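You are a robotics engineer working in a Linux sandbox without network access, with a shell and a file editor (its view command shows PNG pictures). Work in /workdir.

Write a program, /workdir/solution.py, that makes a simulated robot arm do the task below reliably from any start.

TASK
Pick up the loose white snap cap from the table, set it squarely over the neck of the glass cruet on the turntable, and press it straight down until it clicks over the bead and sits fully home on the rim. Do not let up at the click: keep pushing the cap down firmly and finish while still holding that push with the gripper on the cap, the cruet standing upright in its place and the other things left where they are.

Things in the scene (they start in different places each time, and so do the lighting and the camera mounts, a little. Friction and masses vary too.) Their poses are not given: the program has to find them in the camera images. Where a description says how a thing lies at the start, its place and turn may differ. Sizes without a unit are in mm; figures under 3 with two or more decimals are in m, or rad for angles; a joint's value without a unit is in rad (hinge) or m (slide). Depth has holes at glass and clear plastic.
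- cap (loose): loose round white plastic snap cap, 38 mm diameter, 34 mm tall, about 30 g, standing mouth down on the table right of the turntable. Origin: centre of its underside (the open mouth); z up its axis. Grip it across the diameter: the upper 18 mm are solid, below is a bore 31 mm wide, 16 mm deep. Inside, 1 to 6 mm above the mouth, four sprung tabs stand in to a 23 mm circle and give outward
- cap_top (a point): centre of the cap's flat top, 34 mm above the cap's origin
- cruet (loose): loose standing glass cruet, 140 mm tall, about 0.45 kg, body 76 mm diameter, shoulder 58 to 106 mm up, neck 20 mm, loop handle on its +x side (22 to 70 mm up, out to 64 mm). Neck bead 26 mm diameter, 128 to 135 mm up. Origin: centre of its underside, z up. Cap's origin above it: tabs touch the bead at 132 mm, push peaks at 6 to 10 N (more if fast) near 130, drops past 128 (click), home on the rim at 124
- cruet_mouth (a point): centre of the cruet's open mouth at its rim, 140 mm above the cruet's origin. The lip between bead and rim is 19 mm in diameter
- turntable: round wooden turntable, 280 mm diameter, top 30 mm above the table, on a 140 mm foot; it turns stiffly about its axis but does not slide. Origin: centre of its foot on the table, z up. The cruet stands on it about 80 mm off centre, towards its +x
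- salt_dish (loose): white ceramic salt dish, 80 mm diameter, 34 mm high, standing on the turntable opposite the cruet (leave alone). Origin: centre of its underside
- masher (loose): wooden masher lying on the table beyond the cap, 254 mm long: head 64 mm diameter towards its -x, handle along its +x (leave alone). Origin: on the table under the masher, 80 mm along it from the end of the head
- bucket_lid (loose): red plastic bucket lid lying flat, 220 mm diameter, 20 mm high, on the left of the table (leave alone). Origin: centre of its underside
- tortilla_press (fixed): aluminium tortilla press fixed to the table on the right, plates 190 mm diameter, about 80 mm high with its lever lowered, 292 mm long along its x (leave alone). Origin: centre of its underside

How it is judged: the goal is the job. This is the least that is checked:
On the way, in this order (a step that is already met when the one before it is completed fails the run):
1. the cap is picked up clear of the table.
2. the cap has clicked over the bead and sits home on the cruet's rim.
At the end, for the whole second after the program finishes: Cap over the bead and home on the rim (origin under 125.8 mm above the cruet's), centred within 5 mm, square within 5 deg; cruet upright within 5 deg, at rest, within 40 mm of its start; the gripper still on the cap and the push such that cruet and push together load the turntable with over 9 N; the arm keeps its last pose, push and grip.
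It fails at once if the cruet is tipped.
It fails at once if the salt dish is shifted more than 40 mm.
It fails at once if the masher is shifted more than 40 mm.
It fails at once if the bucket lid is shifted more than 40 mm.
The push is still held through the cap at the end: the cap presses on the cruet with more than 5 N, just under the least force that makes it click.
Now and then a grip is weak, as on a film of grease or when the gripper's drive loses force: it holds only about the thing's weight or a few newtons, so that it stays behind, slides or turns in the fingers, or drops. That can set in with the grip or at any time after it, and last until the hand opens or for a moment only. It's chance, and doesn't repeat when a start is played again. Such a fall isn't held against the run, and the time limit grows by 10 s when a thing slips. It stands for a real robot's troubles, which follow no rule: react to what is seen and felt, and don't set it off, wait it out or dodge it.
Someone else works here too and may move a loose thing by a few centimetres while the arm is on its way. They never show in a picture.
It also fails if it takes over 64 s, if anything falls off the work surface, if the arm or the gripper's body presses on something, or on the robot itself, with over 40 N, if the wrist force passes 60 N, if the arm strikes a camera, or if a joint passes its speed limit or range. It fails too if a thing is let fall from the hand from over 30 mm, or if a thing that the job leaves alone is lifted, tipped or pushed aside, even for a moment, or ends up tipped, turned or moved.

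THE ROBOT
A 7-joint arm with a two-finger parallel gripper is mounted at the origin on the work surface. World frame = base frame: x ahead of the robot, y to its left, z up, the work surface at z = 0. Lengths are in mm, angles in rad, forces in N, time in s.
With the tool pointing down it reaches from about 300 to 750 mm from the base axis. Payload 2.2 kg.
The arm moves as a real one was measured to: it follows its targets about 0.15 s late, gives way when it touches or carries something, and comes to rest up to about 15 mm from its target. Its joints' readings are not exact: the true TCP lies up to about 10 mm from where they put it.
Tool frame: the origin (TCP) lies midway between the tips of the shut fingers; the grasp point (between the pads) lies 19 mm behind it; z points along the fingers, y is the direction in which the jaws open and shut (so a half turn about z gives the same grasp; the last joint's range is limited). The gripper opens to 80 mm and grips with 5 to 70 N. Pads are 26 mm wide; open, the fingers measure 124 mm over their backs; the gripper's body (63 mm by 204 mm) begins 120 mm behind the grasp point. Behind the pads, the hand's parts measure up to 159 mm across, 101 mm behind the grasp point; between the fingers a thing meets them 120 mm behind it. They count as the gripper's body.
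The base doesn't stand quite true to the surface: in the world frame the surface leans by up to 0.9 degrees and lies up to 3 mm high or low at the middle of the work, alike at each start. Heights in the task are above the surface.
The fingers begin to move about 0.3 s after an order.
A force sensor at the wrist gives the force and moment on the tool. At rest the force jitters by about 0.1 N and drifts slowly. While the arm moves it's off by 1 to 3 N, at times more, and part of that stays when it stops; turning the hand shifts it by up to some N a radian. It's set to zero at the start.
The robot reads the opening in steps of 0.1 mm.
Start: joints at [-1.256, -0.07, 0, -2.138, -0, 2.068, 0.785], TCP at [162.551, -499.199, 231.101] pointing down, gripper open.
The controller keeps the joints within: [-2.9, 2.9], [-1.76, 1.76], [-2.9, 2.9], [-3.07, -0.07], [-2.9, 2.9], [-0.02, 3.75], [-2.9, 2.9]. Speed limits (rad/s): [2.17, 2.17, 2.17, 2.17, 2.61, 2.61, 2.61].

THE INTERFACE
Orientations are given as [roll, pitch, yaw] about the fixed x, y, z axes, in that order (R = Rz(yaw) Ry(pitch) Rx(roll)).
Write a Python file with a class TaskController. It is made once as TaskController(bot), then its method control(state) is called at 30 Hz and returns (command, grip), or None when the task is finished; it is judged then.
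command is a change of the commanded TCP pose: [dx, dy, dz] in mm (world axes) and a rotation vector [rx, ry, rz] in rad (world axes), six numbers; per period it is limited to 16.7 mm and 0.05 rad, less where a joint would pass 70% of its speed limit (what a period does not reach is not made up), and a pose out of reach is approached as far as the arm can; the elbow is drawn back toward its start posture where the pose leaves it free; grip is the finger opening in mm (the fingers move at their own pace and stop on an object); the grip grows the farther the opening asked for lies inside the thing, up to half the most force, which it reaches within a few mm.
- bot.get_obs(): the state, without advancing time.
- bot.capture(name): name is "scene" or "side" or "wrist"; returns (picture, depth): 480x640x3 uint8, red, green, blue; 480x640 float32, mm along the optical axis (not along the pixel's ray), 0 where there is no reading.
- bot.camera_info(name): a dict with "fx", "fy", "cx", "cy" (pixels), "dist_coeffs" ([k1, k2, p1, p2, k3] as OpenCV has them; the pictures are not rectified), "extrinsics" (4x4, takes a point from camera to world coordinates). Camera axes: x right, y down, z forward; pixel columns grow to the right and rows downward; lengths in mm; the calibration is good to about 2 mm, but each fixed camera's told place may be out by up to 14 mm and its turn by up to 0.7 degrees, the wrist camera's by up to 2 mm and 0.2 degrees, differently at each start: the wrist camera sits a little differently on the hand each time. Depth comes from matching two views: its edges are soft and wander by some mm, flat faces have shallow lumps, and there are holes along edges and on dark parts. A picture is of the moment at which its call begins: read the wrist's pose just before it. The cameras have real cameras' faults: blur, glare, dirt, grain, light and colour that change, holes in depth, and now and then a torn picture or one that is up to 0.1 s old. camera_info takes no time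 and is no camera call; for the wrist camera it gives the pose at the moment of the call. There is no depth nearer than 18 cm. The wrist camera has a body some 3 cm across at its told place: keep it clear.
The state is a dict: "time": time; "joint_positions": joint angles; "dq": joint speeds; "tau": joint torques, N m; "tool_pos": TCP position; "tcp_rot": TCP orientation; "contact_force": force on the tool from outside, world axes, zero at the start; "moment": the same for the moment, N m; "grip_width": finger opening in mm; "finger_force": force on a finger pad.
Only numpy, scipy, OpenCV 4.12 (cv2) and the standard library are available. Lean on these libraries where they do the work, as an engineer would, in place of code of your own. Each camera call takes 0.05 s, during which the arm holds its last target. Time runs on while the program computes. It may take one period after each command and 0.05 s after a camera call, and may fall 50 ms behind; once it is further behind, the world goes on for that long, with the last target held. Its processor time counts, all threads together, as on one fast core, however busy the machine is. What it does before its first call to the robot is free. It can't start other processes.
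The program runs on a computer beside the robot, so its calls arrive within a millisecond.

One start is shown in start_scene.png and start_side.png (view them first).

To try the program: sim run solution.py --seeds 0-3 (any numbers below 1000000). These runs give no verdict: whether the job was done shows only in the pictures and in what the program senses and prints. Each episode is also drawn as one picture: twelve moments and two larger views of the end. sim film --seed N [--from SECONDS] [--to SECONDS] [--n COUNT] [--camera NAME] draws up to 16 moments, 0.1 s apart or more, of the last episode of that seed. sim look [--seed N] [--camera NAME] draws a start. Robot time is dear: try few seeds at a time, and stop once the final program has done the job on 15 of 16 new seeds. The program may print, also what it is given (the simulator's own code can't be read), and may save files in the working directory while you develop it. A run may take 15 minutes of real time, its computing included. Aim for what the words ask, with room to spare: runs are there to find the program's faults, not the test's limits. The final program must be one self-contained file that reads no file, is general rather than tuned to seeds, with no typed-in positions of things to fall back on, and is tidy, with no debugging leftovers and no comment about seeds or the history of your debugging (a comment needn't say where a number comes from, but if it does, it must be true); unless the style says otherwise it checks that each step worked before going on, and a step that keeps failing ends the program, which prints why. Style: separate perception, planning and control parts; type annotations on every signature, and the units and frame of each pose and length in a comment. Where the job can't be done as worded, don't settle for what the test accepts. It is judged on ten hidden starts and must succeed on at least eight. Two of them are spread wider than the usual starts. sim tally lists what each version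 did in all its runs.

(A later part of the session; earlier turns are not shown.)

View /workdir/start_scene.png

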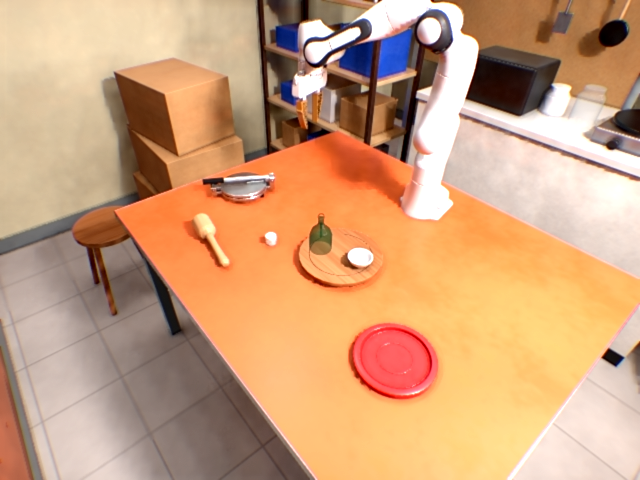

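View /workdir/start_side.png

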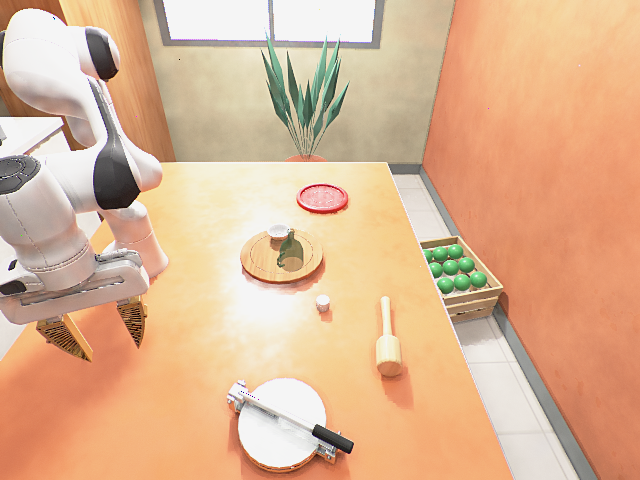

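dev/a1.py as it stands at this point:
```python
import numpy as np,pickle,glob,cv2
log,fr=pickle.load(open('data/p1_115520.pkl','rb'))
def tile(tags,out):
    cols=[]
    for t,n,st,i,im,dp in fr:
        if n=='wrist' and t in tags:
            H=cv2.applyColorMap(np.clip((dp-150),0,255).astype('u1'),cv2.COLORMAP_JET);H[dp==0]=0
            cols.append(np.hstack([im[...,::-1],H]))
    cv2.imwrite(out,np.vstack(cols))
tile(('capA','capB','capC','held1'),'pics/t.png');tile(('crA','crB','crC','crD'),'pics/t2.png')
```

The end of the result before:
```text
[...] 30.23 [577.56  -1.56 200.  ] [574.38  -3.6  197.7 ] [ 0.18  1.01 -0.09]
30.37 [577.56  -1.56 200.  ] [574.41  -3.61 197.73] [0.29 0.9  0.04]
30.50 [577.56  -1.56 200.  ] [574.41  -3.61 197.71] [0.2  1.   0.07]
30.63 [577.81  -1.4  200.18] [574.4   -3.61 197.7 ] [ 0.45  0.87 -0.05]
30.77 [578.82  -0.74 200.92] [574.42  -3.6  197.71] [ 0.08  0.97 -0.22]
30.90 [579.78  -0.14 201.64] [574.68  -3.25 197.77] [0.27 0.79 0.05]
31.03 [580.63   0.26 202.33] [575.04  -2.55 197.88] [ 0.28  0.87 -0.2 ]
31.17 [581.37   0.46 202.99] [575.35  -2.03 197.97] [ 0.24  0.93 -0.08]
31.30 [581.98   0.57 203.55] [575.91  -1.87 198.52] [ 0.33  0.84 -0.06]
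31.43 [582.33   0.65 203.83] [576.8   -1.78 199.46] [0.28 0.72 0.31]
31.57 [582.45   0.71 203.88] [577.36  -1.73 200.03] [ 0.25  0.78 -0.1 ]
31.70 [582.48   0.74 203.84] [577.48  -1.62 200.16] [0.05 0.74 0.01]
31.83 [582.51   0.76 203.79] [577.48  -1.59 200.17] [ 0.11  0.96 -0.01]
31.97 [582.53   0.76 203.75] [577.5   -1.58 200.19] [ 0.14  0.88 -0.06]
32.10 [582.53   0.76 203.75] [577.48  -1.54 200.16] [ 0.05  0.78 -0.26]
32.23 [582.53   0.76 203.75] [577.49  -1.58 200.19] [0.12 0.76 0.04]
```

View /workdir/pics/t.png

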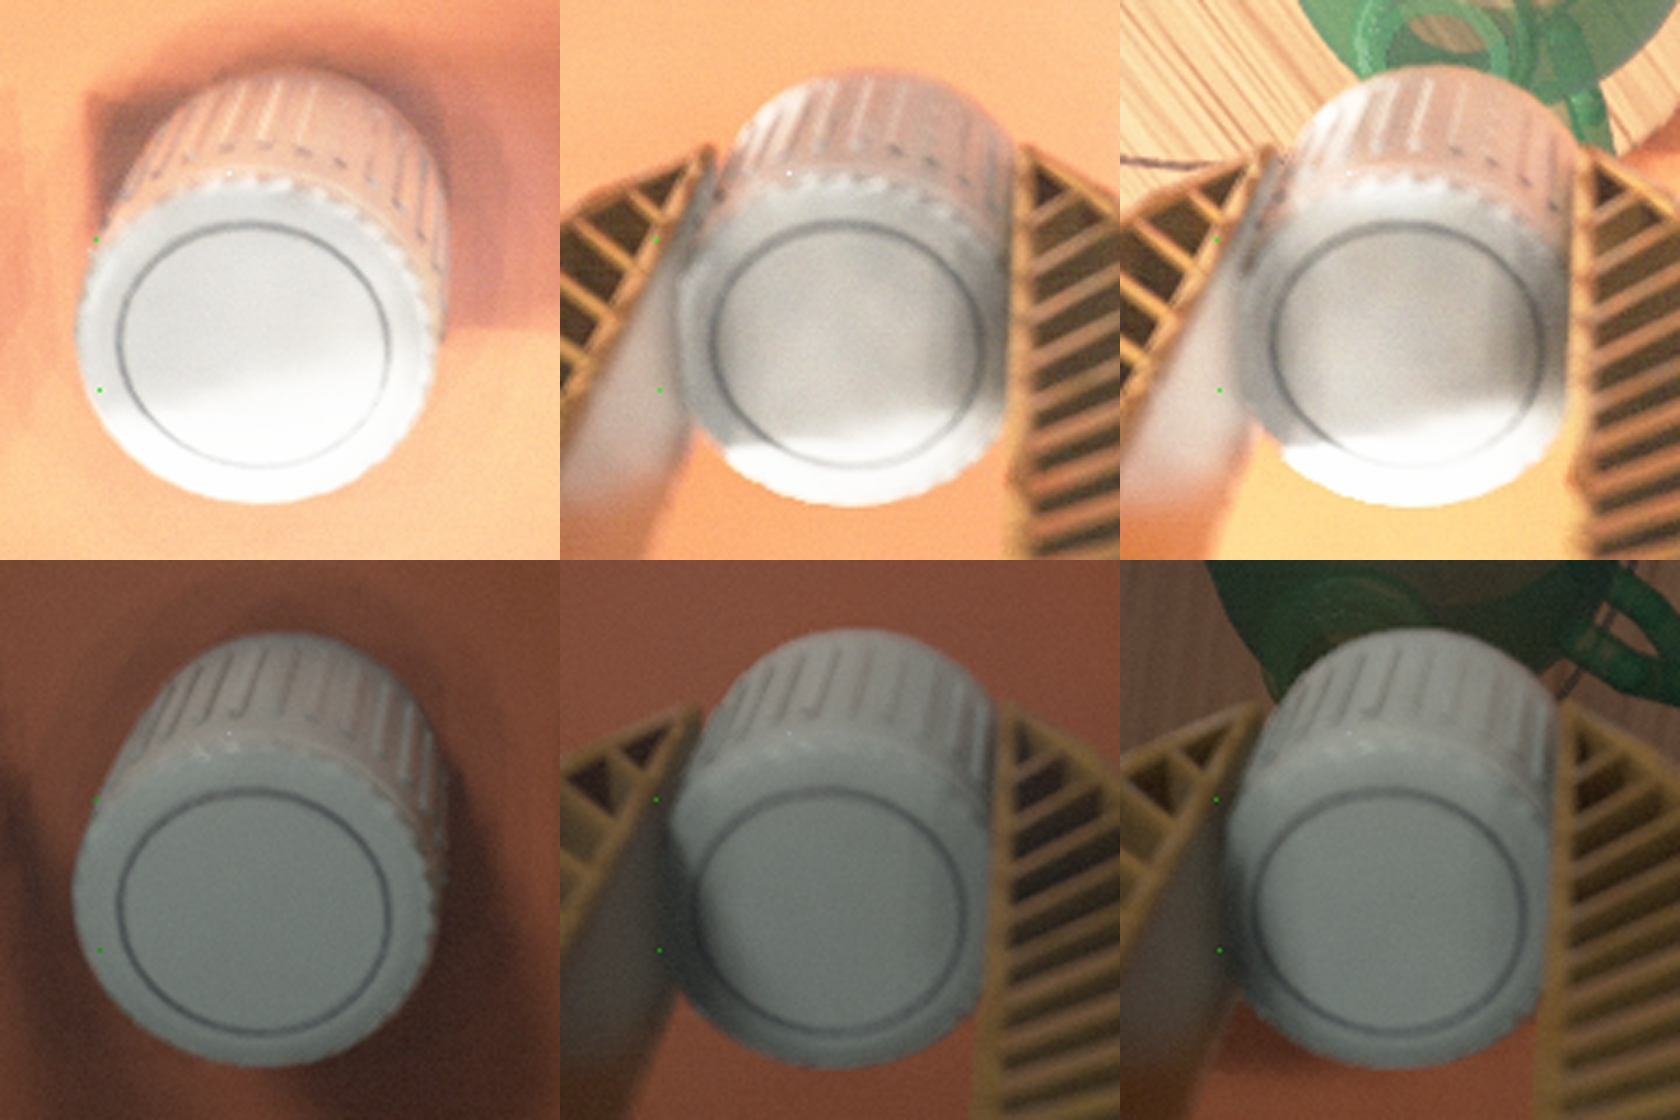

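```bash
cd /workdir; cat > dev/p_perc.py <<'E'
"""Pick up the snap cap, set it on the cruet, press it home and hold the push.

Units: mm, rad, N, s. A pose is a 4x4 matrix taking points from the thing's frame to the frame named.
Frames:
  world  the robot's base frame, as the joint readings give it
  tool   origin at the TCP, z along the fingers, y along the jaws' travel
  table  origin on the work surface at the base axis, z its normal, as one picture shows it
  cap    origin at the centre of its mouth, z toward its top
  cruet  origin at the centre of its underside, z up
"""
from collections import deque
from dataclasses import dataclass
from typing import Any, Callable, Generator, Optional

import cv2
import numpy as np
from scipy.ndimage import map_coordinates
from scipy.optimize import least_squares
from scipy.spatial.transform import Rotation

Array = np.ndarray
Command = tuple[Array, float]  # TCP step (mm and rad, world axes) and finger opening (mm)
Steps = Generator[Command, None, Any]  # yields one command per control period

# Sizes of the things, mm; each height is above that thing's own origin.
CAP_RADIUS = 19.0
CAP_HEIGHT = 34.0
BORE_RADIUS = 15.5
BORE_DEPTH = 16.0
RING_RADIUS = 13.72  # the dark ring on the cap's top
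TURNTABLE_HEIGHT = 30.0
TURNTABLE_RADIUS = 140.0
BODY_RADIUS = 38.0
BODY_HEIGHT = 58.0
RIM_HEIGHT = 140.0
# Height of the cap's origin in the cruet frame, mm.
ON_BEAD = 132.0
HOME = 124.0

REACH = (250.0, 820.0)  # mm from the base axis: where things are looked for
PERIOD = 1.0 / 30.0  # s


# ------------------------------------------------------------------------------------ geometry

def make_pose(rotation: Array, origin: Any) -> Array:
    """Pose from a 3x3 rotation and an origin (mm), both in the parent frame."""
    pose = np.eye(4)
    pose[:3, :3], pose[:3, 3] = rotation, origin
    return pose


def shift(x: float = 0.0, y: float = 0.0, z: float = 0.0) -> Array:
    """Pure translation, mm."""
    return make_pose(np.eye(3), [x, y, z])


def turn(axis: str, angle: float) -> Array:
    """Pure rotation (rad) about one coordinate axis."""
    return make_pose(Rotation.from_euler(axis, angle).as_matrix(), 0.0)


def z_along(direction: Array, origin: Any) -> Array:
    """The pose at origin (mm) that turns least from its parent frame to have z along direction."""
    return make_pose(Rotation.align_vectors([direction], [[0.0, 0.0, 1.0]])[0].as_matrix(), origin)


def out_of(pose: Array, points: Array) -> Array:
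    """Points (..., 3; mm) from the pose's own frame to its parent frame."""
    return points @ pose[:3, :3].T + pose[:3, 3]


def into(pose: Array, points: Array) -> Array:
    """Points (..., 3; mm) from the parent frame to the pose's own frame."""
    return (points - pose[:3, 3]) @ pose[:3, :3]


def difference(goal: Array, start: Array) -> Array:
    """Translation (mm) and rotation vector (rad) from start to goal, in their parent frame's axes."""
    rotation = Rotation.from_matrix(goal[:3, :3] @ start[:3, :3].T)
    return np.r_[goal[:3, 3] - start[:3, 3], rotation.as_rotvec()]


def displaced(pose: Array, step: Array) -> Array:
    """The pose moved by a step of the kind that difference() gives."""
    return make_pose(Rotation.from_rotvec(step[3:]).as_matrix() @ pose[:3, :3], pose[:3, 3] + step[:3])


def circle(radius: float, height: float, count: int) -> Array:
    """Points (mm) on a circle about a frame's z axis."""
    angles = np.linspace(0.0, 2.0 * np.pi, count, endpoint=False)
    return np.c_[radius * np.cos(angles), radius * np.sin(angles), np.full(count, height)]


def grid(*axes: Any) -> Array:
    """All combinations of the axes' values, one to a row."""
    return np.stack(np.meshgrid(*axes, indexing="ij"), axis=-1).reshape(-1, len(axes)).astype(float)


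def box_distance(excess: Array) -> Array:
    """Signed distance (mm) to a box, given how far (..., n; mm) a point lies beyond each pair of faces."""
    return np.linalg.norm(np.maximum(excess, 0.0), axis=-1) + np.minimum(excess.max(axis=-1), 0.0)


def in_reach(points: Array) -> Array:
    """Which points (mm, world or table frame) lie in the work area ahead of the robot."""
    radius = np.hypot(points[..., 0], points[..., 1])
    return (radius > REACH[0]) & (radius < REACH[1]) & (points[..., 0] > 0.4 * radius)


# ---------------------------------------------------------------------------------- perception

class View:
    """One picture with its depth, and where the camera and the tool were when it was taken."""

    def __init__(self, bot: Any, camera: str) -> None:
        info = bot.camera_info(camera)
        self.on_wrist = camera == "wrist"
        self.tool = tool_pose(bot.get_obs())  # world frame
        self.camera = np.array(info["extrinsics"], float)  # world frame
        self.matrix = np.array([[info["fx"], 0.0, info["cx"]], [0.0, info["fy"], info["cy"]], [0.0, 0.0, 1.0]])
        self.distortion = np.array(info["dist_coeffs"], float)
        self.picture, self.depth = bot.capture(camera)

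    def rays(self, pixels: Array) -> Array:
        """World directions through pixels (n, 2: column, row), per mm of depth."""
        flat = cv2.undistortPoints(pixels.astype(float)[:, None], self.matrix, self.distortion)[:, 0]
        return np.c_[flat, np.ones(len(flat))] @ self.camera[:3, :3].T

    def project(self, points: Array) -> Array:
        """Pixels (..., 2: column, row) of points (mm, world frame); tangential distortion is left out."""
        local = into(self.camera, points)
        flat = local[..., :2] / np.maximum(local[..., 2:], 1.0)
        if self.distortion.any():
            k1, k2, _, _, k3 = self.distortion
            square = np.minimum((flat ** 2).sum(axis=-1, keepdims=True), 1.5)
            flat = flat * (1.0 + square * (k1 + square * (k2 + square * k3)))
        return flat * self.matrix.diagonal()[:2] + self.matrix[:2, 2]

    def sample(self, image: Array, points: Array) -> Array:
        """The image's values where points (mm, world frame) appear; 0 outside it."""
        pixels = np.rint(self.project(points)).astype(int) + 1
        rows, columns = image.shape
        return np.pad(image, 1)[pixels[..., 1].clip(0, rows + 1), pixels[..., 0].clip(0, columns + 1)]

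    def cloud(self, stride: int) -> Array:
        """Every stride-th pixel's point (rows, columns, 3; mm, world frame); NaN without depth."""
        depth = self.depth[::stride, ::stride]
        pixels = grid(range(depth.shape[0]), range(depth.shape[1]))[:, ::-1] * stride
        rays = self.rays(pixels).reshape(*depth.shape, 3)
        return self.camera[:3, 3] + rays * np.where(depth > 0, depth, np.nan)[..., None]


@dataclass
class Blob:
    """A pale, cap-sized bump in a depth picture."""
    points: Array  # (n, 3) mm, table frame
    support: float  # height of what it rests on, mm, table frame

    def centre(self) -> Array:
        """Its rough middle, mm, table frame."""
        return np.r_[self.points[:, :2].mean(axis=0), self.support + CAP_HEIGHT / 2.0]


def tool_pose(state: dict[str, Any]) -> Array:
    """The tool's pose (mm, world frame) in a robot state."""
    return make_pose(Rotation.from_euler("xyz", state["tcp_rot"]).as_matrix(), state["tool_pos"])


def find_table(view: View, known: Optional[Array] = None) -> Optional[Array]:
    """The table frame's pose (mm, world frame); known is an earlier result for the same camera."""
    points = view.cloud(6).reshape(-1, 3)
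    points = points[in_reach(points) & (np.abs(points[:, 2]) < 55.0)]
    if len(points) < 200:
        return None
    counts, edges = np.histogram(points[:, 2], np.arange(-56.0, 57.0, 4.0))
    height = points[:, 2] - edges[counts.argmax()] - 2.0
    design = np.c_[points[:, :2], np.ones(len(points))]
    for band in (9.0, 6.0, 4.0, 3.0, 2.0):  # mm
        near = np.abs(height) < band
        plane = np.linalg.lstsq(design[near], points[near, 2], rcond=None)[0]
        height = points[:, 2] - design @ plane
    if near.sum() < 150 or np.hypot(*plane[:2]) > 0.08:
        return None
    table = z_along(np.r_[-plane[:2], 1.0], [0.0, 0.0, plane[2]])
    is_turntable = np.mean(np.abs(height + TURNTABLE_HEIGHT) < 4.0) > 0.05
    if known is not None:
        is_turntable |= np.median(into(known, points[near])[:, 2]) > 0.6 * TURNTABLE_HEIGHT
    return table @ shift(z=-TURNTABLE_HEIGHT) if is_turntable else table


def find_cap_blobs(view: View, table: Array, cruet: Array) -> list[Blob]:
    """Whatever may be the cap, on the table, the turntable or the cruet's neck (poses: mm, world frame)."""
    stride = 2 if view.on_wrist else 1
    points = into(table, view.cloud(stride))
    saturation = cv2.cvtColor(view.picture, cv2.COLOR_RGB2HSV)[::stride, ::stride, 1]
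    cruet_place = into(table, cruet[:3, 3])[:2]
    blobs = []
    # Each support's height and how far from the cruet's axis it can extend, mm.
    for support, extent in ((0.0, np.inf), (TURNTABLE_HEIGHT, 1.7 * TURNTABLE_RADIUS),
                            (TURNTABLE_HEIGHT + ON_BEAD, 35.0)):
        raised = points[..., 2] > support + 14.0
        joined = cv2.morphologyEx(raised.astype(np.uint8), cv2.MORPH_CLOSE, np.ones((3, 3), np.uint8))
        _, labels, stats, _ = cv2.connectedComponentsWithStats(joined)
        areas = stats[:, cv2.CC_STAT_AREA]
        for label in np.flatnonzero((areas > (200 if view.on_wrist else 35)) & (areas < 4000)):
            member = (labels == label) & raised
            blob = Blob(points[member], support)
            centre = blob.centre()
            radius = np.percentile(np.linalg.norm(blob.points[:, :2] - centre[:2], axis=1), 90)
            top = np.percentile(blob.points[:, 2], 95) - support
            if (11.0 < radius < 29.0 and 21.0 < top < 46.0 and in_reach(centre)
                    and np.linalg.norm(centre[:2] - cruet_place) < extent
                    and np.percentile(saturation[member], 25) < 90):
                blobs.append(blob)
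    return blobs


def cap_distance(points: Array) -> Array:
    """Signed distance (mm) of points (mm, cap frame) from the cap's surface."""
    radius, height = np.hypot(points[:, 0], points[:, 1]), points[:, 2]
    solid = box_distance(np.c_[radius - CAP_RADIUS, np.abs(height - CAP_HEIGHT / 2.0) - CAP_HEIGHT / 2.0])
    return np.maximum(solid, -box_distance(np.c_[radius - BORE_RADIUS, height - BORE_DEPTH]))


def fit_resting_cap(blob: Blob) -> Optional[Array]:
    """Pose (mm, table frame) of the cap in a wrist blob: mouth down, mouth up or on its side."""
    points = blob.points[::max(1, len(blob.points) // 300)]

    def pose(values: Array, tilt: float) -> Array:
        """From the cap's middle (mm) and heading (rad), table frame."""
        return shift(*values[:3]) @ turn("z", values[3]) @ turn("y", tilt) @ shift(z=-CAP_HEIGHT / 2.0)

    def misfit(values: Array, tilt: float) -> Array:
        return cap_distance(into(pose(values, tilt), points))

    top = np.percentile(points[:, 2], 90)
    starts = [(0.0, 0.0), (np.pi, 0.0)] + [(np.pi / 2.0, heading) for heading in np.arange(6) * np.pi / 3.0]
    best, best_error = None, 1.3  # mean misfit, mm
    for tilt, heading in starts:
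        fit = least_squares(misfit, np.r_[blob.centre()[:2], top - 18.0, heading], args=(tilt,),
                            loss="soft_l1", x_scale=[1.0, 1.0, 1.0, 0.05], max_nfev=15)
        error = np.minimum(np.abs(fit.fun), 4.0).mean()
        if error < best_error:
            best, best_error = pose(fit.x, tilt), error
    return best


def find_cap_in_hand(view: View, sideways: float) -> Optional[Array]:
    """Pose (mm, tool frame) of the cap between the fingers, from the ring on its top.

    It is looked for up to sideways (mm) along the tool's y; the pads let it tilt about y only.
    """
    grey = cv2.GaussianBlur(view.picture.mean(axis=2, dtype=np.float32), (0, 0), 0.8)
    darkness = 1.0 - grey / np.maximum(cv2.morphologyEx(grey, cv2.MORPH_CLOSE, np.ones((7, 7), np.uint8)), 1.0)
    clipped = np.minimum(darkness, 0.1)
    lines = cv2.GaussianBlur(clipped, (0, 0), 1.2) - cv2.GaussianBlur(clipped, (0, 0), 4.0)

    def ring_pose(values: Array) -> Array:
        """From the ring's centre (mm) and tilt (rad), tool frame."""
        return shift(*values[:3]) @ turn("y", values[3]) @ turn("x", np.pi)

    def misfit(values: Array, rays: Array) -> Array:
        """How far (mm) the world rays pass from the ring, in its plane."""
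        ring = view.tool @ ring_pose(values)
        eye, local = into(ring, view.camera[:3, 3]), rays @ ring[:3, :3]
        return np.linalg.norm(eye[:2] - local[:, :2] * eye[2] / local[:, 2:], axis=1) - RING_RADIUS

    centres = grid(np.arange(-13.0, 13.5), np.arange(-sideways, sideways + 0.5), np.arange(-50.0, 0.0, 6.0))
    values, best_score = np.zeros(4), -np.inf
    for tilt in (-0.5, -0.2, 0.0, 0.2, 0.4):
        outline = out_of(turn("y", tilt), circle(RING_RADIUS, 0.0, 28))
        scores = view.sample(lines, out_of(view.tool, centres[:, None] + outline)).mean(axis=1)
        if scores.max() > best_score:
            values, best_score = np.r_[centres[scores.argmax()], tilt], scores.max()

    for band in (1.8, 0.9):  # mm to either side of the ring
        spokes = np.stack([circle(RING_RADIUS + r, 0.0, 120) for r in np.linspace(-band, band, 37)], axis=1)
        pixels = view.project(out_of(view.tool @ ring_pose(values), spokes))
        profile = map_coordinates(darkness, [pixels[..., 1], pixels[..., 0]], order=1)
        peak = profile.max(axis=1, keepdims=True)
        seen = peak[:, 0] - np.maximum(profile[:, 0], profile[:, -1]) > 0.012
        if seen.mean() < 0.5:
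            return None
        weights = np.maximum(profile - 0.6 * peak, 0.0)[seen, :, None]
        rays = view.rays((pixels[seen] * weights).sum(axis=1) / weights.sum(axis=1))
        fit = least_squares(misfit, values, args=(rays,), loss="cauchy", f_scale=0.1, x_scale=[1, 1, 3, 0.05])
        values = fit.x
    if np.sum(np.abs(fit.fun) < 0.15) < 0.5 * len(seen) or np.median(np.abs(fit.fun)) > 0.09:
        return None
    return ring_pose(values) @ shift(z=-CAP_HEIGHT)


def glass_mask(view: View) -> tuple[Array, int]:
    """Where depth is missing in patches, and the first picture row that the hand may hide."""
    holes = cv2.morphologyEx((view.depth == 0).astype(np.uint8), cv2.MORPH_OPEN, np.ones((3, 3), np.uint8))
    if not view.on_wrist:
        return holes, len(holes)
    cap_front = np.array([CAP_RADIUS + 2.0, 0.0, 12.0])  # just beyond a held cap's mouth, mm, tool frame
    return holes, int(view.project(out_of(view.tool, cap_front))[1])


def spot_cruet(views: list[tuple[View, Array]]) -> Optional[Array]:
    """Rough pose (mm, world frame) of the cruet-shaped hole in depth; each view comes with its table pose."""
    places = grid(np.arange(0.0, REACH[1], 8.0), np.arange(-REACH[1], REACH[1], 8.0), [TURNTABLE_HEIGHT])
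    places = places[in_reach(places)]  # mm, table frame
    inner = np.vstack([circle(27.0, 12.0, 6), circle(27.0, 55.0, 6), [[0.0, 0.0, 80.0], [0.0, 0.0, 100.0]]])
    scores = np.zeros(len(places))
    for view, table in views:
        holes, hand_row = glass_mask(view)
        votes = holes.astype(np.float32) - 0.5
        votes[hand_row:] = 0.0
        toward = (into(table, view.camera[:3, 3]) - places) * [1.0, 1.0, 0.0]
        toward *= (BODY_RADIUS + 12.0) / np.maximum(np.linalg.norm(toward, axis=1, keepdims=True), 1e-6)
        outer = np.stack([out_of(shift(z=height) @ turn("z", angle), toward) for angle, height in
                          ((-1.6, 55.0), (-1.6, 10.0), (-0.8, 0.0), (0.0, 0.0), (0.8, 0.0), (1.6, 10.0), (1.6, 55.0))],
                         axis=1)
        scores += view.sample(votes, out_of(table, places[:, None] + inner)).mean(axis=1)
        scores -= view.sample(votes, out_of(table, places[:, None] + outer)).mean(axis=1)
    if scores.max() < 0.55:
        return None
    best = (scores > scores.max() - 0.05) & (np.linalg.norm(places - places[scores.argmax()], axis=1) < 25.0)
    return views[0][1] @ shift(*places[best].mean(axis=0))


def fit_cruet(view: View, table: Array) -> Optional[Array]:
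    """Exact pose (mm, world frame) of the cruet, from its body's outline in the wrist camera's depth."""
    rough = spot_cruet([(view, table)])
    if rough is None:
        return None
    holes, hand_row = glass_mask(view)
    pixels = np.vstack(cv2.findContours(holes, cv2.RETR_LIST, cv2.CHAIN_APPROX_NONE)[0])[:, 0]
    rays = view.rays(pixels[pixels[:, 1] < hand_row]) @ rough[:3, :3]
    eye = into(rough, view.camera[:3, 3])
    heights = np.linspace(0.0, BODY_HEIGHT, 7)
    # Where each ray crosses each height, mm, in the rough cruet frame.
    crossings = eye[:2] + rays[:, None, :2] * ((heights - eye[2]) / rays[:, 2:])[..., None]

    def misfit(values: Array, points: Array) -> Array:
        """How far (mm) the rays pass from a body with this centre and radius (mm)."""
        return np.linalg.norm(points - values[:2], axis=2).min(axis=1) - values[2]

    values = np.array([0.0, 0.0, BODY_RADIUS])
    for band in (14.0, 5.0, 2.0):  # mm
        near = crossings[np.abs(misfit(values, crossings)) < band]
        if len(near) < 60:
            return None
        values = least_squares(misfit, values, args=(near,), loss="cauchy", f_scale=band / 5.0).x
    edge = near[np.abs(misfit(values, near)) < 0.7].mean(axis=1) - values[:2]
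    sectors = np.histogram(np.arctan2(edge[:, 1], edge[:, 0]), 36, (-np.pi, np.pi))[0]
    if np.sum(sectors >= 4) < 15 or abs(values[2] - BODY_RADIUS) > 1.8:
        return None
    return rough @ shift(*values[:2])


def find_obstacles(view: View, table: Array, cap: Array, cruet: Array) -> Array:
    """Points (mm, world frame) around the cap that the hand must miss (poses: mm, world frame)."""
    points = into(table, view.cloud(5).reshape(-1, 3))
    middle = into(table, cap_middle(cap))
    distance = np.linalg.norm(points[:, :2] - middle[:2], axis=1)
    points = points[(points[:, 2] > middle[2] - 9.0) & (distance > 30.0) & (distance < 170.0)]
    # Glass has no depth: its radius at some heights (mm, cruet frame), with the handle on any side.
    glass = np.vstack([circle(radius, height, 24) for radius, height in
                       ((38.0, 5.0), (64.0, 30.0), (64.0, 65.0), (20.0, 100.0), (13.0, 120.0), (13.0, RIM_HEIGHT))])
    return np.vstack([out_of(table, points), out_of(cruet, glass)])


def cap_middle(cap: Array) -> Array:
    """The point (mm) half way up the cap's axis, in the frame its pose is given in."""
    return out_of(cap, np.array([0.0, 0.0, CAP_HEIGHT / 2.0]))


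E
cat > dev/off.py <<'E'
import numpy as np,pickle,glob,time,sys
sys.path.insert(0,'dev')
from p_perc import *
np.set_printoptions(precision=2,suppress=True,linewidth=160)
class B:
    def __init__(s,f): s.f=f
    def camera_info(s,n): return s.f[3]
    def get_obs(s): return s.f[2]
    def capture(s,n): return s.f[4:6]
if __name__=='__main__':
 for f in sorted(glob.glob('data/p1_*')):
  log,fr=pickle.load(open(f,'rb'));V=[View(B(a),a[1]) for a in fr]
  t0=time.time();vs=[(v,find_table(v)) for v in V[:2]];cr=spot_cruet(vs);print('cruet',cr[:3,3],[[b.centre() for b in find_cap_blobs(v,t,cr)] for v,t in vs],time.time()-t0)
  for a,v in zip(fr,V):
    if not v.on_wrist: continue
    t0=time.time();t=find_table(v)
    if a[0] in('capA','capB'):
        for b in find_cap_blobs(v,t,cr): p=t@fit_resting_cap(b);print(a[0],(p@shift(z=34))[:3,3],p[:3,2],time.time()-t0)
    else:
        p=find_cap_in_hand(v,8 if a[0]=='capC' else 3);print(a[0],p[:3,3],np.degrees(p[0,2]).round(2),'in table',into(t,(v.tool@p)[:3,3]),np.degrees((np.linalg.inv(t)@v.tool@p)[:2,2]),round(time.time()-t0,3))
    if a[0][:2]=='cr': t0=time.time();print('    ',(fit_cruet(v,t)@shift(z=140))[:3,3],round(time.time()-t0,3))
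E
OMP_NUM_THREADS=1 python3 dev/off.py
```

```text
cruet [523.5   85.12  35.52] [[], [array([ 589.19, -295.16,   17.  ])]] 0.17747855186462402
capA [ 599.02 -300.61   36.57] [-0.01  0.01  1.  ] 0.09223008155822754
capB [ 598.89 -299.12   36.16] [-0.01  0.01  1.  ] 0.08533716201782227
capB [ 534.58 -453.57   28.86] [ 0.51  0.86 -0.  ] 0.16332340240478516
capC [-0.58 -2.51  7.99] -1.6 in table [ 599.39 -298.4    -0.19] [-0.25 -0.44] 0.056
held0 [-0.36  0.9   7.75] -1.88 in table [ 599.66 -301.81    0.09] [-0.52 -0.42] 0.037
held1 [-0.12  0.95  7.63] -2.08 in table [ 602.93 -305.02  219.51] [-1.94  0.41] 0.035
crA [0.27 0.95 7.53] -2.79 in table [478.22  77.11 201.93] [-0.59 -0.28] 0.034
     [537.42  76.7  176.82] 0.034
crB [0.19 0.95 7.53] -2.65 in table [498.99  76.47 181.42] [-1.08 -0.54] 0.033
     [537.18  77.28 176.4 ] 0.032
crC [0.39 0.93 7.39] -2.86 in table [530.46  76.38 246.01] [-2.6  -0.74] 0.036
     [538.11  76.43 176.34] 0.03
crD [0.12 0.92 7.66] -2.64 in table [528.1   76.17 186.89] [-0.72 -0.55] 0.033
     [537.13  77.35 175.93] 0.029
cruet [580.73  17.95  17.7 ] [[array([ 556.03, -176.39,   17.  ])], [array([ 545.64, -183.4 ,   17.  ])]] 0.1520078182220459
capA [ 550.98 -185.75   36.68] [-0.01  0.01  1.  ] 0.10263800621032715
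capB [ 550.71 -184.14   36.18] [-0.01  0.01  1.  ] 0.09910798072814941
capC [-1.38 -2.47  7.98] -1.49 in table [ 550.69 -183.47    0.1 ] [ 0.06 -0.12] 0.053
held0 [-1.1  -0.94  7.56] -1.7 in table [ 551.   -185.01    0.5 ] [-0.15 -0.11] 0.037
held1 [-0.92 -0.89  7.39] -1.8 in table [ 554.69 -187.54  219.77] [-1.6   0.67] 0.034
crA [-1.02 -0.91  7.61] -1.81 in table [529.63  -1.47 202.8 ] [0.36 0.37] 0.034
     [582.01  10.21 175.38] 0.031
crB [-0.94 -0.91  7.49] -1.87 in table [550.64  -1.42 182.6 ] [-0.58  0.16] 0.034
     [581.69  10.92 174.98] 0.032
crC [-0.99 -0.91  7.56] -1.82 in table [581.63  -1.88 247.18] [-1.76  0.16] 0.034
     [582.53   9.85 174.89] 0.031
crD [-1.06 -0.92  7.61] -1.74 in table [579.62  -1.51 187.99] [-0.   0.1] 0.034
     [581.67  10.92 174.61] 0.03
```

```bash
cd /workdir; cat > dev/p_ctl.py <<'E'
# ------------------------------------------------------------------------------------ planning

GRIP_HEIGHT = 7.0  # mm, TCP above the cap's mouth: the pads then lie on its solid part
TRAVEL_HEIGHT = 225.0  # mm, world z of the TCP at which a held cap clears the cruet
HOVER = RIM_HEIGHT + 8.0  # mm, cap's origin in the cruet frame for the last look
OPEN, SHUT = 72.0, 22.0  # finger orders, mm
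# Boxes around the open fingers, the hand, its body and the camera: centre and half size, mm, tool frame.
HAND = (((0, 0, -15), (13, 47, 15)), ((0, 0, -75), (15, 60, 45)), ((0, 0, -130), (32, 80, 12)),
        ((0, 0, -190), (32, 102, 52)), ((78, 20, -186), (22, 25, 22)))


def downward(yaw: float) -> Array:
    """Tool orientation pointing down a frame's z axis, with this yaw (rad) about it."""
    return turn("z", yaw) @ turn("x", np.pi)


def tilt_of(pose: Array) -> float:
    """Angle (rad) between a pose's z axis and its parent frame's."""
    return float(np.arccos(np.clip(pose[2, 2], -1.0, 1.0)))


def clearance(tool: Array, obstacles: Array) -> float:
    """Least distance (mm) from the hand at this pose to the points (mm, world frame)."""
    local = into(tool, obstacles)
    return min(float(box_distance(np.abs(local - centre) - half).min()) for centre, half in HAND)


def roomiest(tools: list[Array], obstacles: Array) -> Optional[Array]:
    """The tool pose (mm, world frame) with room for the hand and the least yaw; None if none has room."""
    best, best_score = None, -np.inf
    for tool in tools:
        yaw = np.arctan2(tool[0, 1], -tool[1, 1])
        wrist = yaw - np.arctan2(tool[1, 3], tool[0, 3])
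        room = clearance(tool, obstacles)
        score = min(room, 20.0) - 4.0 * abs(yaw)
        if room > 3.0 and -1.6 < wrist < 2.2 and score > best_score:
            best, best_score = tool, score
    return best


def plan_look(point: Array, height: float) -> Array:
    """Tool pose (mm, world frame), height mm above a world point, that shows it clear of the fingers."""
    return shift(*point) @ shift(x=-25.0, z=height) @ downward(0.0)


def plan_grasp(cap: Array, table: Array, obstacles: Array) -> Optional[Array]:
    """Tool pose for gripping the standing cap from above (all mm, world frame)."""
    centre = make_pose(table[:3, :3], cap[:3, 3]) @ shift(z=GRIP_HEIGHT)
    return roomiest([centre @ downward(yaw) for yaw in np.linspace(-1.5, 1.5, 13)], obstacles)


def plan_righting(cap: Array, table: Array, obstacles: Array) -> Optional[tuple[Array, float]]:
    """Tool pose for gripping a toppled cap (all mm, world frame), and the lean (rad) to set it down with.

    Gripped leaning over its top and set down leaning the other way, the cap makes a quarter turn.
    Where there is no room to lean, it is gripped from above and only moved.
    """
    middle = make_pose(table[:3, :3], cap_middle(cap))
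    axis = cap[:3, 2] @ table[:3, :3]
    headings = np.arange(8) * np.pi / 4.0 if axis[2] < -0.7 else [np.arctan2(axis[1], axis[0])]
    for lean in (np.pi / 4.0, 0.0):
        grasp = roomiest([leaning(middle, heading + flip, sign * lean)
                          for heading in headings for flip, sign in ((0.0, 1.0), (np.pi, -1.0))], obstacles)
        if grasp is not None:
            return grasp, float(np.sign(grasp[2, 0]) * lean)
    return None


def leaning(middle: Array, yaw: float, lean: float) -> Array:
    """Tool pose about a level frame in the cap's middle (mm, world frame), leaning (rad) about the jaws' axis."""
    return middle @ turn("z", yaw) @ turn("y", lean) @ downward(0.0) @ shift(z=6.0)


def plan_seat(cruet: Array, held: Array, height: float) -> Array:
    """Tool pose (mm, world frame) that has the held cap (tool frame) square on the cruet's axis at this height."""
    return cruet @ shift(z=height) @ np.linalg.inv(held)


def plan_route(start: Array, goal: Array) -> list[Array]:
    """Tool poses (mm, world frame) that lead up, over everything on the table, and down to the goal."""
    route = [shift(z=max(TRAVEL_HEIGHT - pose[2, 3], 0.0)) @ pose for pose in (start, goal)] + [goal]
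    return [pose for last, pose in zip([start] + route, route) if np.abs(pose - last).max() > 0.01]


# ------------------------------------------------------------------------------------- control

PUSH = 16.0  # N, held on the cap at the end
HARD_PUSH = 24.0  # N, for a cap that has not gone home at PUSH
BUMP = 9.0  # N, a contact that stops a guarded move
TRIES = 4  # for each step


class Setback(Exception):
    """A step did not work; the job can be taken up again from finding the cap."""


class Arm:
    """Makes the TCP follow a reference pose, integrating away the arm's sag and joint friction."""

    LAG = 5  # periods by which the arm follows its target
    GAIN = 0.11  # share of the error added to the correction each period
    MOST_CORRECTION = np.array([25.0, 25.0, 25.0, 0.1, 0.1, 0.1])  # mm, rad

    def __init__(self, state: dict[str, Any]) -> None:
        self.state = state
        self.reference = tool_pose(state)  # where the TCP should be, mm, world frame
        self.target = self.reference  # what has been commanded, mm, world frame
        self.correction = np.zeros(6)  # from reference to target, mm and rad, world axes
        self.opening = OPEN  # mm
        self.past = deque([self.reference], self.LAG)
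        self.forces = deque([state["contact_force"]], 4)

    def sense(self, state: dict[str, Any]) -> None:
        self.state = state
        self.forces.append(state["contact_force"])

    def pose(self) -> Array:
        """Measured tool pose, mm, world frame."""
        return tool_pose(self.state)

    def force(self) -> Array:
        """Smoothed force on the tool, N, world axes."""
        return np.mean(self.forces, axis=0)

    def has_cap(self) -> bool:
        """Whether the fingers are stopped by something of the cap's width."""
        return self.opening == SHUT and 29.0 < self.state["grip_width"] < 41.0

    def step(self, reference: Array, pushing: bool = False) -> Command:
        """One period's command toward a pose (mm, world frame); while pushing, height is not corrected."""
        error = difference(self.past[0], self.pose())
        if pushing:
            error[2] = 0.0
        recent = difference(reference, self.past[0])
        if np.linalg.norm(recent[:3]) < 12.0 and np.linalg.norm(recent[3:]) < 0.03:
            self.correction += self.GAIN * error
            self.correction[:3] += 0.04 * np.tanh(error[:3] / 0.4)  # works small errors through stiction
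            self.correction = self.correction.clip(-self.MOST_CORRECTION, self.MOST_CORRECTION)
        self.reference = reference
        self.past.append(reference)
        command = difference(displaced(reference, self.correction), self.target)
        command /= max(1.0, np.linalg.norm(command[:3]) / 16.0, np.linalg.norm(command[3:]) / 0.045)
        self.target = displaced(self.target, command)
        return command, self.opening

    def wait(self, seconds: float) -> Steps:
        """Keep the present target."""
        for _ in range(round(seconds / PERIOD)):
            yield np.zeros(6), self.opening

    def glide(self, goal: Array, speed: float = 220.0, stop: Optional[Callable[[], bool]] = None) -> Steps:
        """Go straight to a pose (mm, world frame) at up to this mean speed (mm/s); False if stop() cut in."""
        start = self.reference
        way = difference(goal, start)
        length = np.linalg.norm(way[:3])
        seconds = max(length / speed, np.sqrt(length / 160.0), np.linalg.norm(way[3:]) / 0.6, 0.1)
        for phase in np.linspace(0.0, 1.0, round(seconds / PERIOD) + 1)[1:]:
            if stop is not None and stop():
                return False
            yield self.step(displaced(start, way * phase ** 3 * (10.0 - 15.0 * phase + 6.0 * phase ** 2)))
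        return True

    def feel_toward(self, goal: Array, speed: float) -> Steps:
        """Glide to a pose (mm, world frame; mm/s); on a contact stay there and return False."""
        before = self.force()
        arrived = yield from self.glide(goal, speed, lambda: np.linalg.norm(self.force() - before) > BUMP)
        if not arrived:
            yield from self.glide(self.pose())
        return arrived

    def travel(self, goal: Array, stop: Optional[Callable[[], bool]] = None) -> Steps:
        """Go to a pose (mm, world frame) by way of the travel height; False if stop() cut in."""
        for pose in plan_route(self.reference, goal):
            if not (yield from self.glide(pose, stop=stop)):
                return False
        return True

    def settle(self, tolerance: float, seconds: float = 1.5) -> Steps:
        """Servo until the TCP rests within tolerance (mm) of the reference, or the time is up."""
        recent: deque[Array] = deque(maxlen=5)
        for _ in range(round(seconds / PERIOD)):
            yield self.step(self.reference)
            recent.append(self.pose()[:3, 3])
            still = len(recent) == recent.maxlen and np.linalg.norm(recent[-1] - recent[0]) < 0.3 * tolerance
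            if still and np.linalg.norm(recent[-1] - self.reference[:3, 3]) < tolerance:
                return

    def fingers(self, opening: float) -> Steps:
        """Order an opening (mm) and wait until the fingers have stopped."""
        self.opening = opening
        yield from self.wait(0.45)
        for _ in range(15):
            width = self.state["grip_width"]
            yield from self.wait(0.1)
            if abs(self.state["grip_width"] - width) < 0.25:
                return


class TaskController:
    """Runs the job's steps in turn, checks each, and takes the job up again after a setback."""

    def __init__(self, bot: Any) -> None:
        self.bot = bot
        self.arm = Arm(bot.get_obs())
        self.table: Optional[Array] = None  # pose as the wrist camera last saw it, mm, world frame
        self.cruet: Optional[Array] = None  # pose, mm, world frame
        self.held = np.eye(4)  # the gripped cap's pose, mm, tool frame
        # Where the cap first stood (level pose of its middle) and the points around it, mm, world frame.
        self.free_spot: Optional[tuple[Array, Array]] = None
        self.steps = self.job()

    def control(self, state: dict[str, Any]) -> Optional[Command]:
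        self.arm.sense(state)
        return next(self.steps, None)

    def job(self) -> Steps:
        for _ in range(TRIES):
            try:
                on_neck = yield from self.pick_cap()
                if not on_neck:
                    yield from self.carry_to_cruet()
                yield from self.seat_cap(on_neck)
                return
            except Setback as setback:
                self.report(f"setback: {setback}")
                yield from self.withdraw()
        self.report(f"giving up after these {TRIES} setbacks")

    def report(self, text: str) -> None:
        print(f"{self.arm.state['time']:5.1f} s  {text}")

    # Looking.

    def survey(self) -> Steps:
        """Place the cruet roughly with the fixed cameras; return where the cap may be (mm, world frame)."""
        places: list[Array] = []
        for _ in range(TRIES):
            views = [View(self.bot, camera) for camera in ("side", "scene")]
            levelled = [(view, table) for view in views if (table := find_table(view)) is not None]
            cruet = spot_cruet(levelled)
            self.cruet = self.cruet if cruet is None else cruet
            if self.cruet is not None:
                places = [out_of(table, blob.centre()) for view, table in levelled
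                          for blob in find_cap_blobs(view, table, self.cruet)]
            if places:
                break
            yield from self.arm.wait(0.1)
        if self.cruet is None:
            raise Setback("the fixed cameras do not show the cruet")
        return sorted(places, key=lambda place: -sum(np.linalg.norm(place - other) < 45.0 for other in places))

    def wrist_view(self) -> Optional[View]:
        """Take a wrist picture and update the table's pose from it; None if it does not show the table."""
        view = View(self.bot, "wrist")
        table = find_table(view, self.table)
        if table is None:
            return None
        self.table = table
        return view

    def see_resting_cap(self, near: Array) -> Steps:
        """The pose of the cap nearest a point and the obstacles around it (all mm, world frame), or None."""
        for _ in range(2):
            yield from self.arm.settle(4.0, 0.7)
            view = self.wrist_view()
            blobs = [] if view is None else find_cap_blobs(view, self.table, self.cruet)
            for blob in sorted(blobs, key=lambda blob: np.linalg.norm(out_of(self.table, blob.centre()) - near)):
                fit = fit_resting_cap(blob)
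                if fit is not None:
                    cap = self.table @ fit
                    return cap, find_obstacles(view, self.table, cap, self.cruet)
        return None

    def see_cap_in_hand(self, sideways: float) -> Optional[Array]:
        """Pose (mm, tool frame) of the cap, up to sideways (mm) off the middle of the jaws, or None."""
        for _ in range(3):
            cap = find_cap_in_hand(View(self.bot, "wrist"), sideways)
            if cap is not None:
                return cap
        return None

    def check_hold(self) -> None:
        """Make sure that the cap is still held, and update its pose in the hand if the camera shows it."""
        if not self.arm.has_cap():
            raise Setback("the cap is not in the hand")
        cap = self.see_cap_in_hand(3.0)
        self.held = self.held if cap is None else cap

    def see_cruet(self) -> bool:
        """Update the cruet's pose from the wrist camera; False if it does not show it."""
        for _ in range(3):
            view = self.wrist_view()
            cruet = None if view is None else fit_cruet(view, self.table)
            if cruet is not None:
                self.cruet = cruet
                return True
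        return False

    def cap_on_cruet(self) -> Array:
        """The held cap's pose, mm, cruet frame."""
        return np.linalg.inv(self.cruet) @ self.arm.pose() @ self.held

    # Fetching the cap.

    def find_cap(self) -> Steps:
        """Bring the wrist camera over the cap; return its pose and the obstacles (mm, world frame)."""
        places = yield from self.survey()
        places.append(out_of(self.cruet, np.array([0.0, 0.0, RIM_HEIGHT + 40.0])))
        visited: list[Array] = []
        for place in places:
            if all(np.linalg.norm(place - other) > 45.0 for other in visited):
                visited.append(place)
                beside_cruet = np.linalg.norm(place[:2] - self.cruet[:2, 3]) < 150.0
                height = max(TRAVEL_HEIGHT - place[2], 110.0) if beside_cruet else 110.0
                yield from self.arm.travel(plan_look(place, height))
                sighting = yield from self.see_resting_cap(place)
                if sighting is not None:
                    return sighting
        raise Setback("no camera shows the cap")

    def pick_cap(self) -> Steps:
        """Grip the standing cap, righting it first if it has toppled; return whether it is on the neck."""
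        cap, obstacles = yield from self.find_cap()
        if self.free_spot is None:
            self.free_spot = make_pose(self.table[:3, :3], cap_middle(cap)), obstacles
        for _ in range(TRIES + 1):
            if tilt_of(cap) > 0.5:
                yield from self.right_cap(cap, obstacles)
                place = self.free_spot[0][:3, 3]
            elif (yield from self.grip_standing_cap(cap, obstacles)):
                return self.cap_on_cruet()[2, 3] > HOME - 10.0
            else:
                place = cap_middle(cap)
            yield from self.arm.glide(shift(z=place[2] + 80.0 - self.arm.reference[2, 3]) @ self.arm.reference)
            if tilt_of(cap) > 0.5:
                yield from self.arm.glide(plan_look(place, 110.0))
            cap, obstacles = (yield from self.see_resting_cap(place)) or (yield from self.find_cap())
        raise Setback("the fingers could not be brought around the cap")

    def grip_standing_cap(self, cap: Array, obstacles: Array) -> Steps:
        """Close the fingers on the cap (mm, world frame); False if it is no longer where it was seen."""
        grasp = plan_grasp(cap, self.table, obstacles)
        if grasp is None:
            raise Setback("there is no room for the fingers around the cap")
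        yield from self.arm.glide(grasp @ shift(z=-CAP_HEIGHT - 14.0))
        sighting = yield from self.see_resting_cap(cap_middle(cap))
        if sighting is None or np.linalg.norm(sighting[0][:3, 3] - cap[:3, 3]) > 8.0:
            self.report("the cap is not where it was: looking again")
            return False
        grasp = shift(*(sighting[0] - cap)[:3, 3]) @ grasp
        if not (yield from self.arm.feel_toward(grasp, 40.0)):
            self.report("the fingers touched something: looking again")
            return False
        yield from self.arm.settle(1.5, 1.0)
        self.held = shift(z=GRIP_HEIGHT) @ downward(0.0)
        seen = self.see_cap_in_hand(12.0)
        if seen is not None and np.linalg.norm(seen[:2, 3]) > 3.5:
            yield from self.arm.glide(self.arm.pose() @ shift(*seen[:2, 3]))
            yield from self.arm.settle(1.5, 1.0)
        yield from self.arm.fingers(SHUT)
        self.check_hold()
        return True

    def right_cap(self, cap: Array, obstacles: Array) -> Steps:
        """Take a toppled cap (mm, world frame) to the free spot, turning it toward standing mouth down."""
        self.report("the cap has toppled: turning it over")
        plan = plan_righting(cap, self.table, obstacles)
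        if plan is None:
            raise Setback("there is no room for the fingers around the toppled cap")
        grasp, lean = plan
        spot, surroundings = self.free_spot
        release = roomiest([leaning(spot, yaw, lean) for yaw in np.linspace(-1.5, 1.5, 13)], surroundings)
        if release is None:
            raise Setback("there is no room to turn the cap over")
        yield from self.arm.glide(shift(z=self.arm.reference[2, 3] - grasp[2, 3]) @ grasp)
        for height, speed in ((35.0, 110.0), (0.0, 40.0)):
            if not (yield from self.arm.feel_toward(shift(z=height) @ grasp, speed)):
                raise Setback("the hand touched something on its way to the toppled cap")
            yield from self.arm.settle(2.0, 0.7)
        yield from self.arm.fingers(SHUT)
        yield from self.carry(shift(z=30.0) @ release)
        yield from self.set_down(release)

    def carry(self, goal: Array) -> Steps:
        """Travel to a tool pose (mm, world frame), stopping if the cap is lost."""
        if not (yield from self.arm.travel(goal, lambda: not self.arm.has_cap())):
            raise Setback("the cap slipped out of the hand")

    def set_down(self, release: Array) -> Steps:
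        """Lower the cap to a tool pose (mm, world frame), or until it touches, and let go."""
        if (yield from self.arm.feel_toward(release, 30.0)):
            yield from self.arm.settle(2.0, 0.4)
        yield from self.arm.fingers(OPEN)

    def withdraw(self) -> Steps:
        """After a setback, leave the cap on the neck or the free spot and lift the open hand clear."""
        if self.arm.has_cap():
            cap = self.cap_on_cruet()
            if cap[2, 3] > ON_BEAD + 3.0 or np.linalg.norm(cap[:2, 3]) > BORE_RADIUS:
                release = self.free_spot[0] @ shift(z=-CAP_HEIGHT / 2.0) @ np.linalg.inv(self.held)
                yield from self.arm.travel(shift(z=30.0) @ release)
                yield from self.set_down(release)
        yield from self.arm.fingers(OPEN)
        yield from self.arm.glide(shift(z=max(TRAVEL_HEIGHT - self.arm.reference[2, 3], 0.0)) @ self.arm.reference)

    # Putting it on.

    def carry_to_cruet(self) -> Steps:
        """Lift the cap and bring it to where the wrist camera shows the whole cruet."""
        for _ in range(2):
            yield from self.carry(plan_look(self.cruet[:3, 3], TRAVEL_HEIGHT - self.cruet[2, 3]))
            yield from self.arm.settle(4.0, 0.5)
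            self.check_hold()
            if self.see_cruet():
                return
            yield from self.survey()
        raise Setback("the wrist camera does not show the cruet")

    def line_up(self) -> Steps:
        """Hold the cap just over the mouth until a fresh look finds it centred and square."""
        for _ in range(TRIES + 1):
            if np.pi - tilt_of(self.held) > 0.35:
                raise Setback("the cap has turned in the fingers")
            if not (yield from self.arm.feel_toward(plan_seat(self.cruet, self.held, HOVER), 45.0)):
                raise Setback("the cap touched something above the cruet")
            yield from self.arm.settle(1.0)
            self.check_hold()
            if not self.see_cruet():
                yield from self.carry_to_cruet()
                continue
            cap = self.cap_on_cruet()
            if np.linalg.norm(cap[:2, 3]) < 2.0 and tilt_of(cap) < 0.03:
                return
        raise Setback("the cap could not be lined up over the mouth")

    def press(self, goal: float, unloaded: Array) -> Steps:
        """Lower the cap along the cruet's axis until it bears the goal push (N) steadily.

        unloaded is the force reading (N, world axes) without contact. Stops early if the cap catches
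        above the bead or the hand runs on past home. Returns the last push, N.
        """
        height = into(self.cruet, (self.arm.reference @ self.held)[:3, 3])[2]  # mm, cruet frame
        push, steady, paused = 0.0, 0.0, 0.0
        for _ in range(round(9.0 / PERIOD)):
            cap = self.cap_on_cruet()
            push = float((self.arm.force() - unloaded) @ self.cruet[:3, 2])
            steady = steady + PERIOD if abs(push - goal) < 1.5 else 0.0
            caught = cap[2, 3] > ON_BEAD + 2.0 and push > 5.0
            if steady > 0.7 or caught or cap[2, 3] < HOME - 5.0 or not self.arm.has_cap():
                break
            if cap[2, 3] > RIM_HEIGHT and np.linalg.norm(cap[:2, 3]) > 0.9 and paused < 2.0:
                paused += PERIOD
            else:
                height -= np.clip(1.2 * (goal - push), -10.0, 10.0) * PERIOD  # mm/s per N, up to 10 mm/s
            yield self.arm.step(plan_seat(self.cruet, self.held, height), pushing=True)
        return push

    def regrip(self) -> Steps:
        """Leave the cap on the neck and take a fresh grip on it."""
        grasp = self.cruet @ shift(z=np.clip(self.cap_on_cruet()[2, 3], HOME, RIM_HEIGHT) + GRIP_HEIGHT)
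        yield from self.arm.glide(self.arm.pose())
        yield from self.arm.fingers(2.0 * CAP_RADIUS + 18.0)
        yield from self.arm.glide(grasp @ downward(0.0))
        yield from self.arm.settle(1.0)
        yield from self.arm.fingers(SHUT)
        self.check_hold()

    def seat_cap(self, on_neck: bool) -> Steps:
        """Press the cap home and return, still pushing, once sight and force both say that it is."""
        goal, unloaded = PUSH, self.arm.force()
        for _ in range(TRIES + 1):
            if not on_neck:
                yield from self.line_up()
                unloaded = self.arm.force()
            yield from self.press(goal, unloaded)
            yield from self.arm.wait(0.15)
            before = self.held
            self.check_hold()
            self.see_cruet()
            yield from self.arm.wait(0.15)
            cap = self.cap_on_cruet()
            push = float((self.arm.force() - unloaded) @ self.cruet[:3, 2])
            off_centre = np.linalg.norm(cap[:2, 3])
            self.report(f"cap {cap[2, 3]:.1f} mm up, {off_centre:.1f} mm off centre, "
                        f"{np.degrees(tilt_of(cap)):.1f} deg off square, push {push:.1f} N")
            on_neck = cap[2, 3] < ON_BEAD + 2.0
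            if not on_neck:
                self.report("the cap caught on the neck: lifting it to line up again")
                yield from self.arm.glide(shift(z=HOVER - cap[2, 3]) @ self.arm.pose())
            elif before[2, 3] - self.held[2, 3] > 2.5 or push < 0.75 * goal or tilt_of(cap) > 0.06:
                self.report("the cap slipped in the fingers: gripping it again")
                yield from self.regrip()
            elif cap[2, 3] > HOME + 1.3 or off_centre > 3.5:
                goal = HARD_PUSH
            else:
                self.report("the cap is home; holding the push")
                return
        yield from self.arm.glide(self.arm.pose())
        raise Setback("the cap would not go home")
E
cat dev/p_perc.py dev/p_ctl.py > solution.py; rm dev/p_perc.py dev/p_ctl.py
sed -i "s/from p_perc import/sys.path.insert(0,'.')\nfrom solution import/" dev/off.py
python3 - <<'E'
s=open('solution.py').read()
s=s.replace("""            member = (labels == label) & raised
""","""            member = (labels == label) & raised
            if member[1:-1, 1:-1].sum() < member.sum():
                continue  # cut off by the picture's edge
""")
s=s.replace(" Returns the last push, N.","").replace("        push, steady, paused = 0.0, 0.0, 0.0\n","        steady, paused = 0.0, 0.0  # s\n").replace("pushing=True)\n        return push\n","pushing=True)\n")
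open('solution.py','w').write(s)
E
cat > dev/rec.py <<'E'

import pickle
class _Bot:
    def __init__(s,b): s.b=b; s.fr=[]
    def get_obs(s): return s.b.get_obs()
    def camera_info(s,n): return s.b.camera_info(n)
    def capture(s,n):
        st=s.b.get_obs();i=s.b.camera_info(n);im,dp=s.b.capture(n);s.fr.append(('',n,st,i,im,dp));return im,dp
_TC=TaskController
class TaskController(_TC):
    def __init__(s,bot):
        super().__init__(_Bot(bot)); s.log=[]; s.id=int(bot.camera_info('scene')['extrinsics'][0][3]*100); s.saved=False
    def hook(s,st,c): return c
    def control(s,st):
        c=s.hook(st,super().control(st))
        s.log.append((st,s.arm.reference,s.arm.correction.copy(),s.cruet,s.held))
        if c is None or (st['time']>62 and not s.saved):
            s.saved=True;print('rec',s.id);pickle.dump((s.log,s.bot.fr),open('/workdir/data/r_%d.pkl'%s.id,'wb'))
        return c
E
cat > dev/go.sh <<'E'
cd /workdir; cat solution.py dev/rec.py $2 > dev/run.py; sim run dev/run.py --seeds $1
E
cat > dev/t.py <<'E'
from off import *
log,fr=pickle.load(open('data/p1_115520.pkl','rb'))
for a in fr[:2]:
    v=View(B(a),a[1]);t=find_table(v);P=into(t,v.cloud(1));m=(P[...,2]>14)&(np.linalg.norm(P[...,:2]-[590,-295],axis=2)<50)
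    print(m.sum(),np.percentile(P[m][:,2],95),np.percentile(np.linalg.norm(P[m][:,:2]-P[m][:,:2].mean(0),axis=1),90),np.percentile(cv2.cvtColor(v.picture,cv2.COLOR_RGB2HSV)[...,1][m],[10,25,50]))
E
python3 dev/t.py; bash dev/go.sh 0-1
```

```text
120 40.159487428742544 30.88641321188255 [ 0.  0. 34.]
173 37.048066026751556 21.79754519735504 [ 6.  7. 11.]
seed 0: ran (16.05 s, 0.72 s of it while the program computed)
  peaks (forces smoothed over 0.04 s; joint_speed as a share of its limit): {'wrist_N': 1.97, 'joint_speed': 0.24}
  printed:
      3.9 s  setback: there is no room for the fingers around the cap
      6.9 s  setback: there is no room for the fingers around the cap
     10.0 s  setback: there is no room for the fingers around the cap
     13.3 s  setback: there is no room for the fingers around the cap
     14.8 s  giving up after these 4 setbacks
    rec 115520
seed 1: ran (34.08 s, 0.58 s of it while the program computed)
  peaks (forces smoothed over 0.04 s; joint_speed as a share of its limit): {'wrist_N': 15.55, 'joint_speed': 0.43}
  printed:
      3.9 s  setback: there is no room for the fingers around the cap
      7.1 s  setback: there is no room for the fingers around the cap
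     32.8 s  cap 123.4 mm up, 2.0 mm off centre, 0.3 deg off square, push 15.6 N
     32.8 s  the cap is home; holding the push
    rec 116137
seed 0 drawn, picture: /workdir/pics/film_6_0.png
seed 1 drawn, picture: /workdir/pics/film_6_1.png
2 run
```

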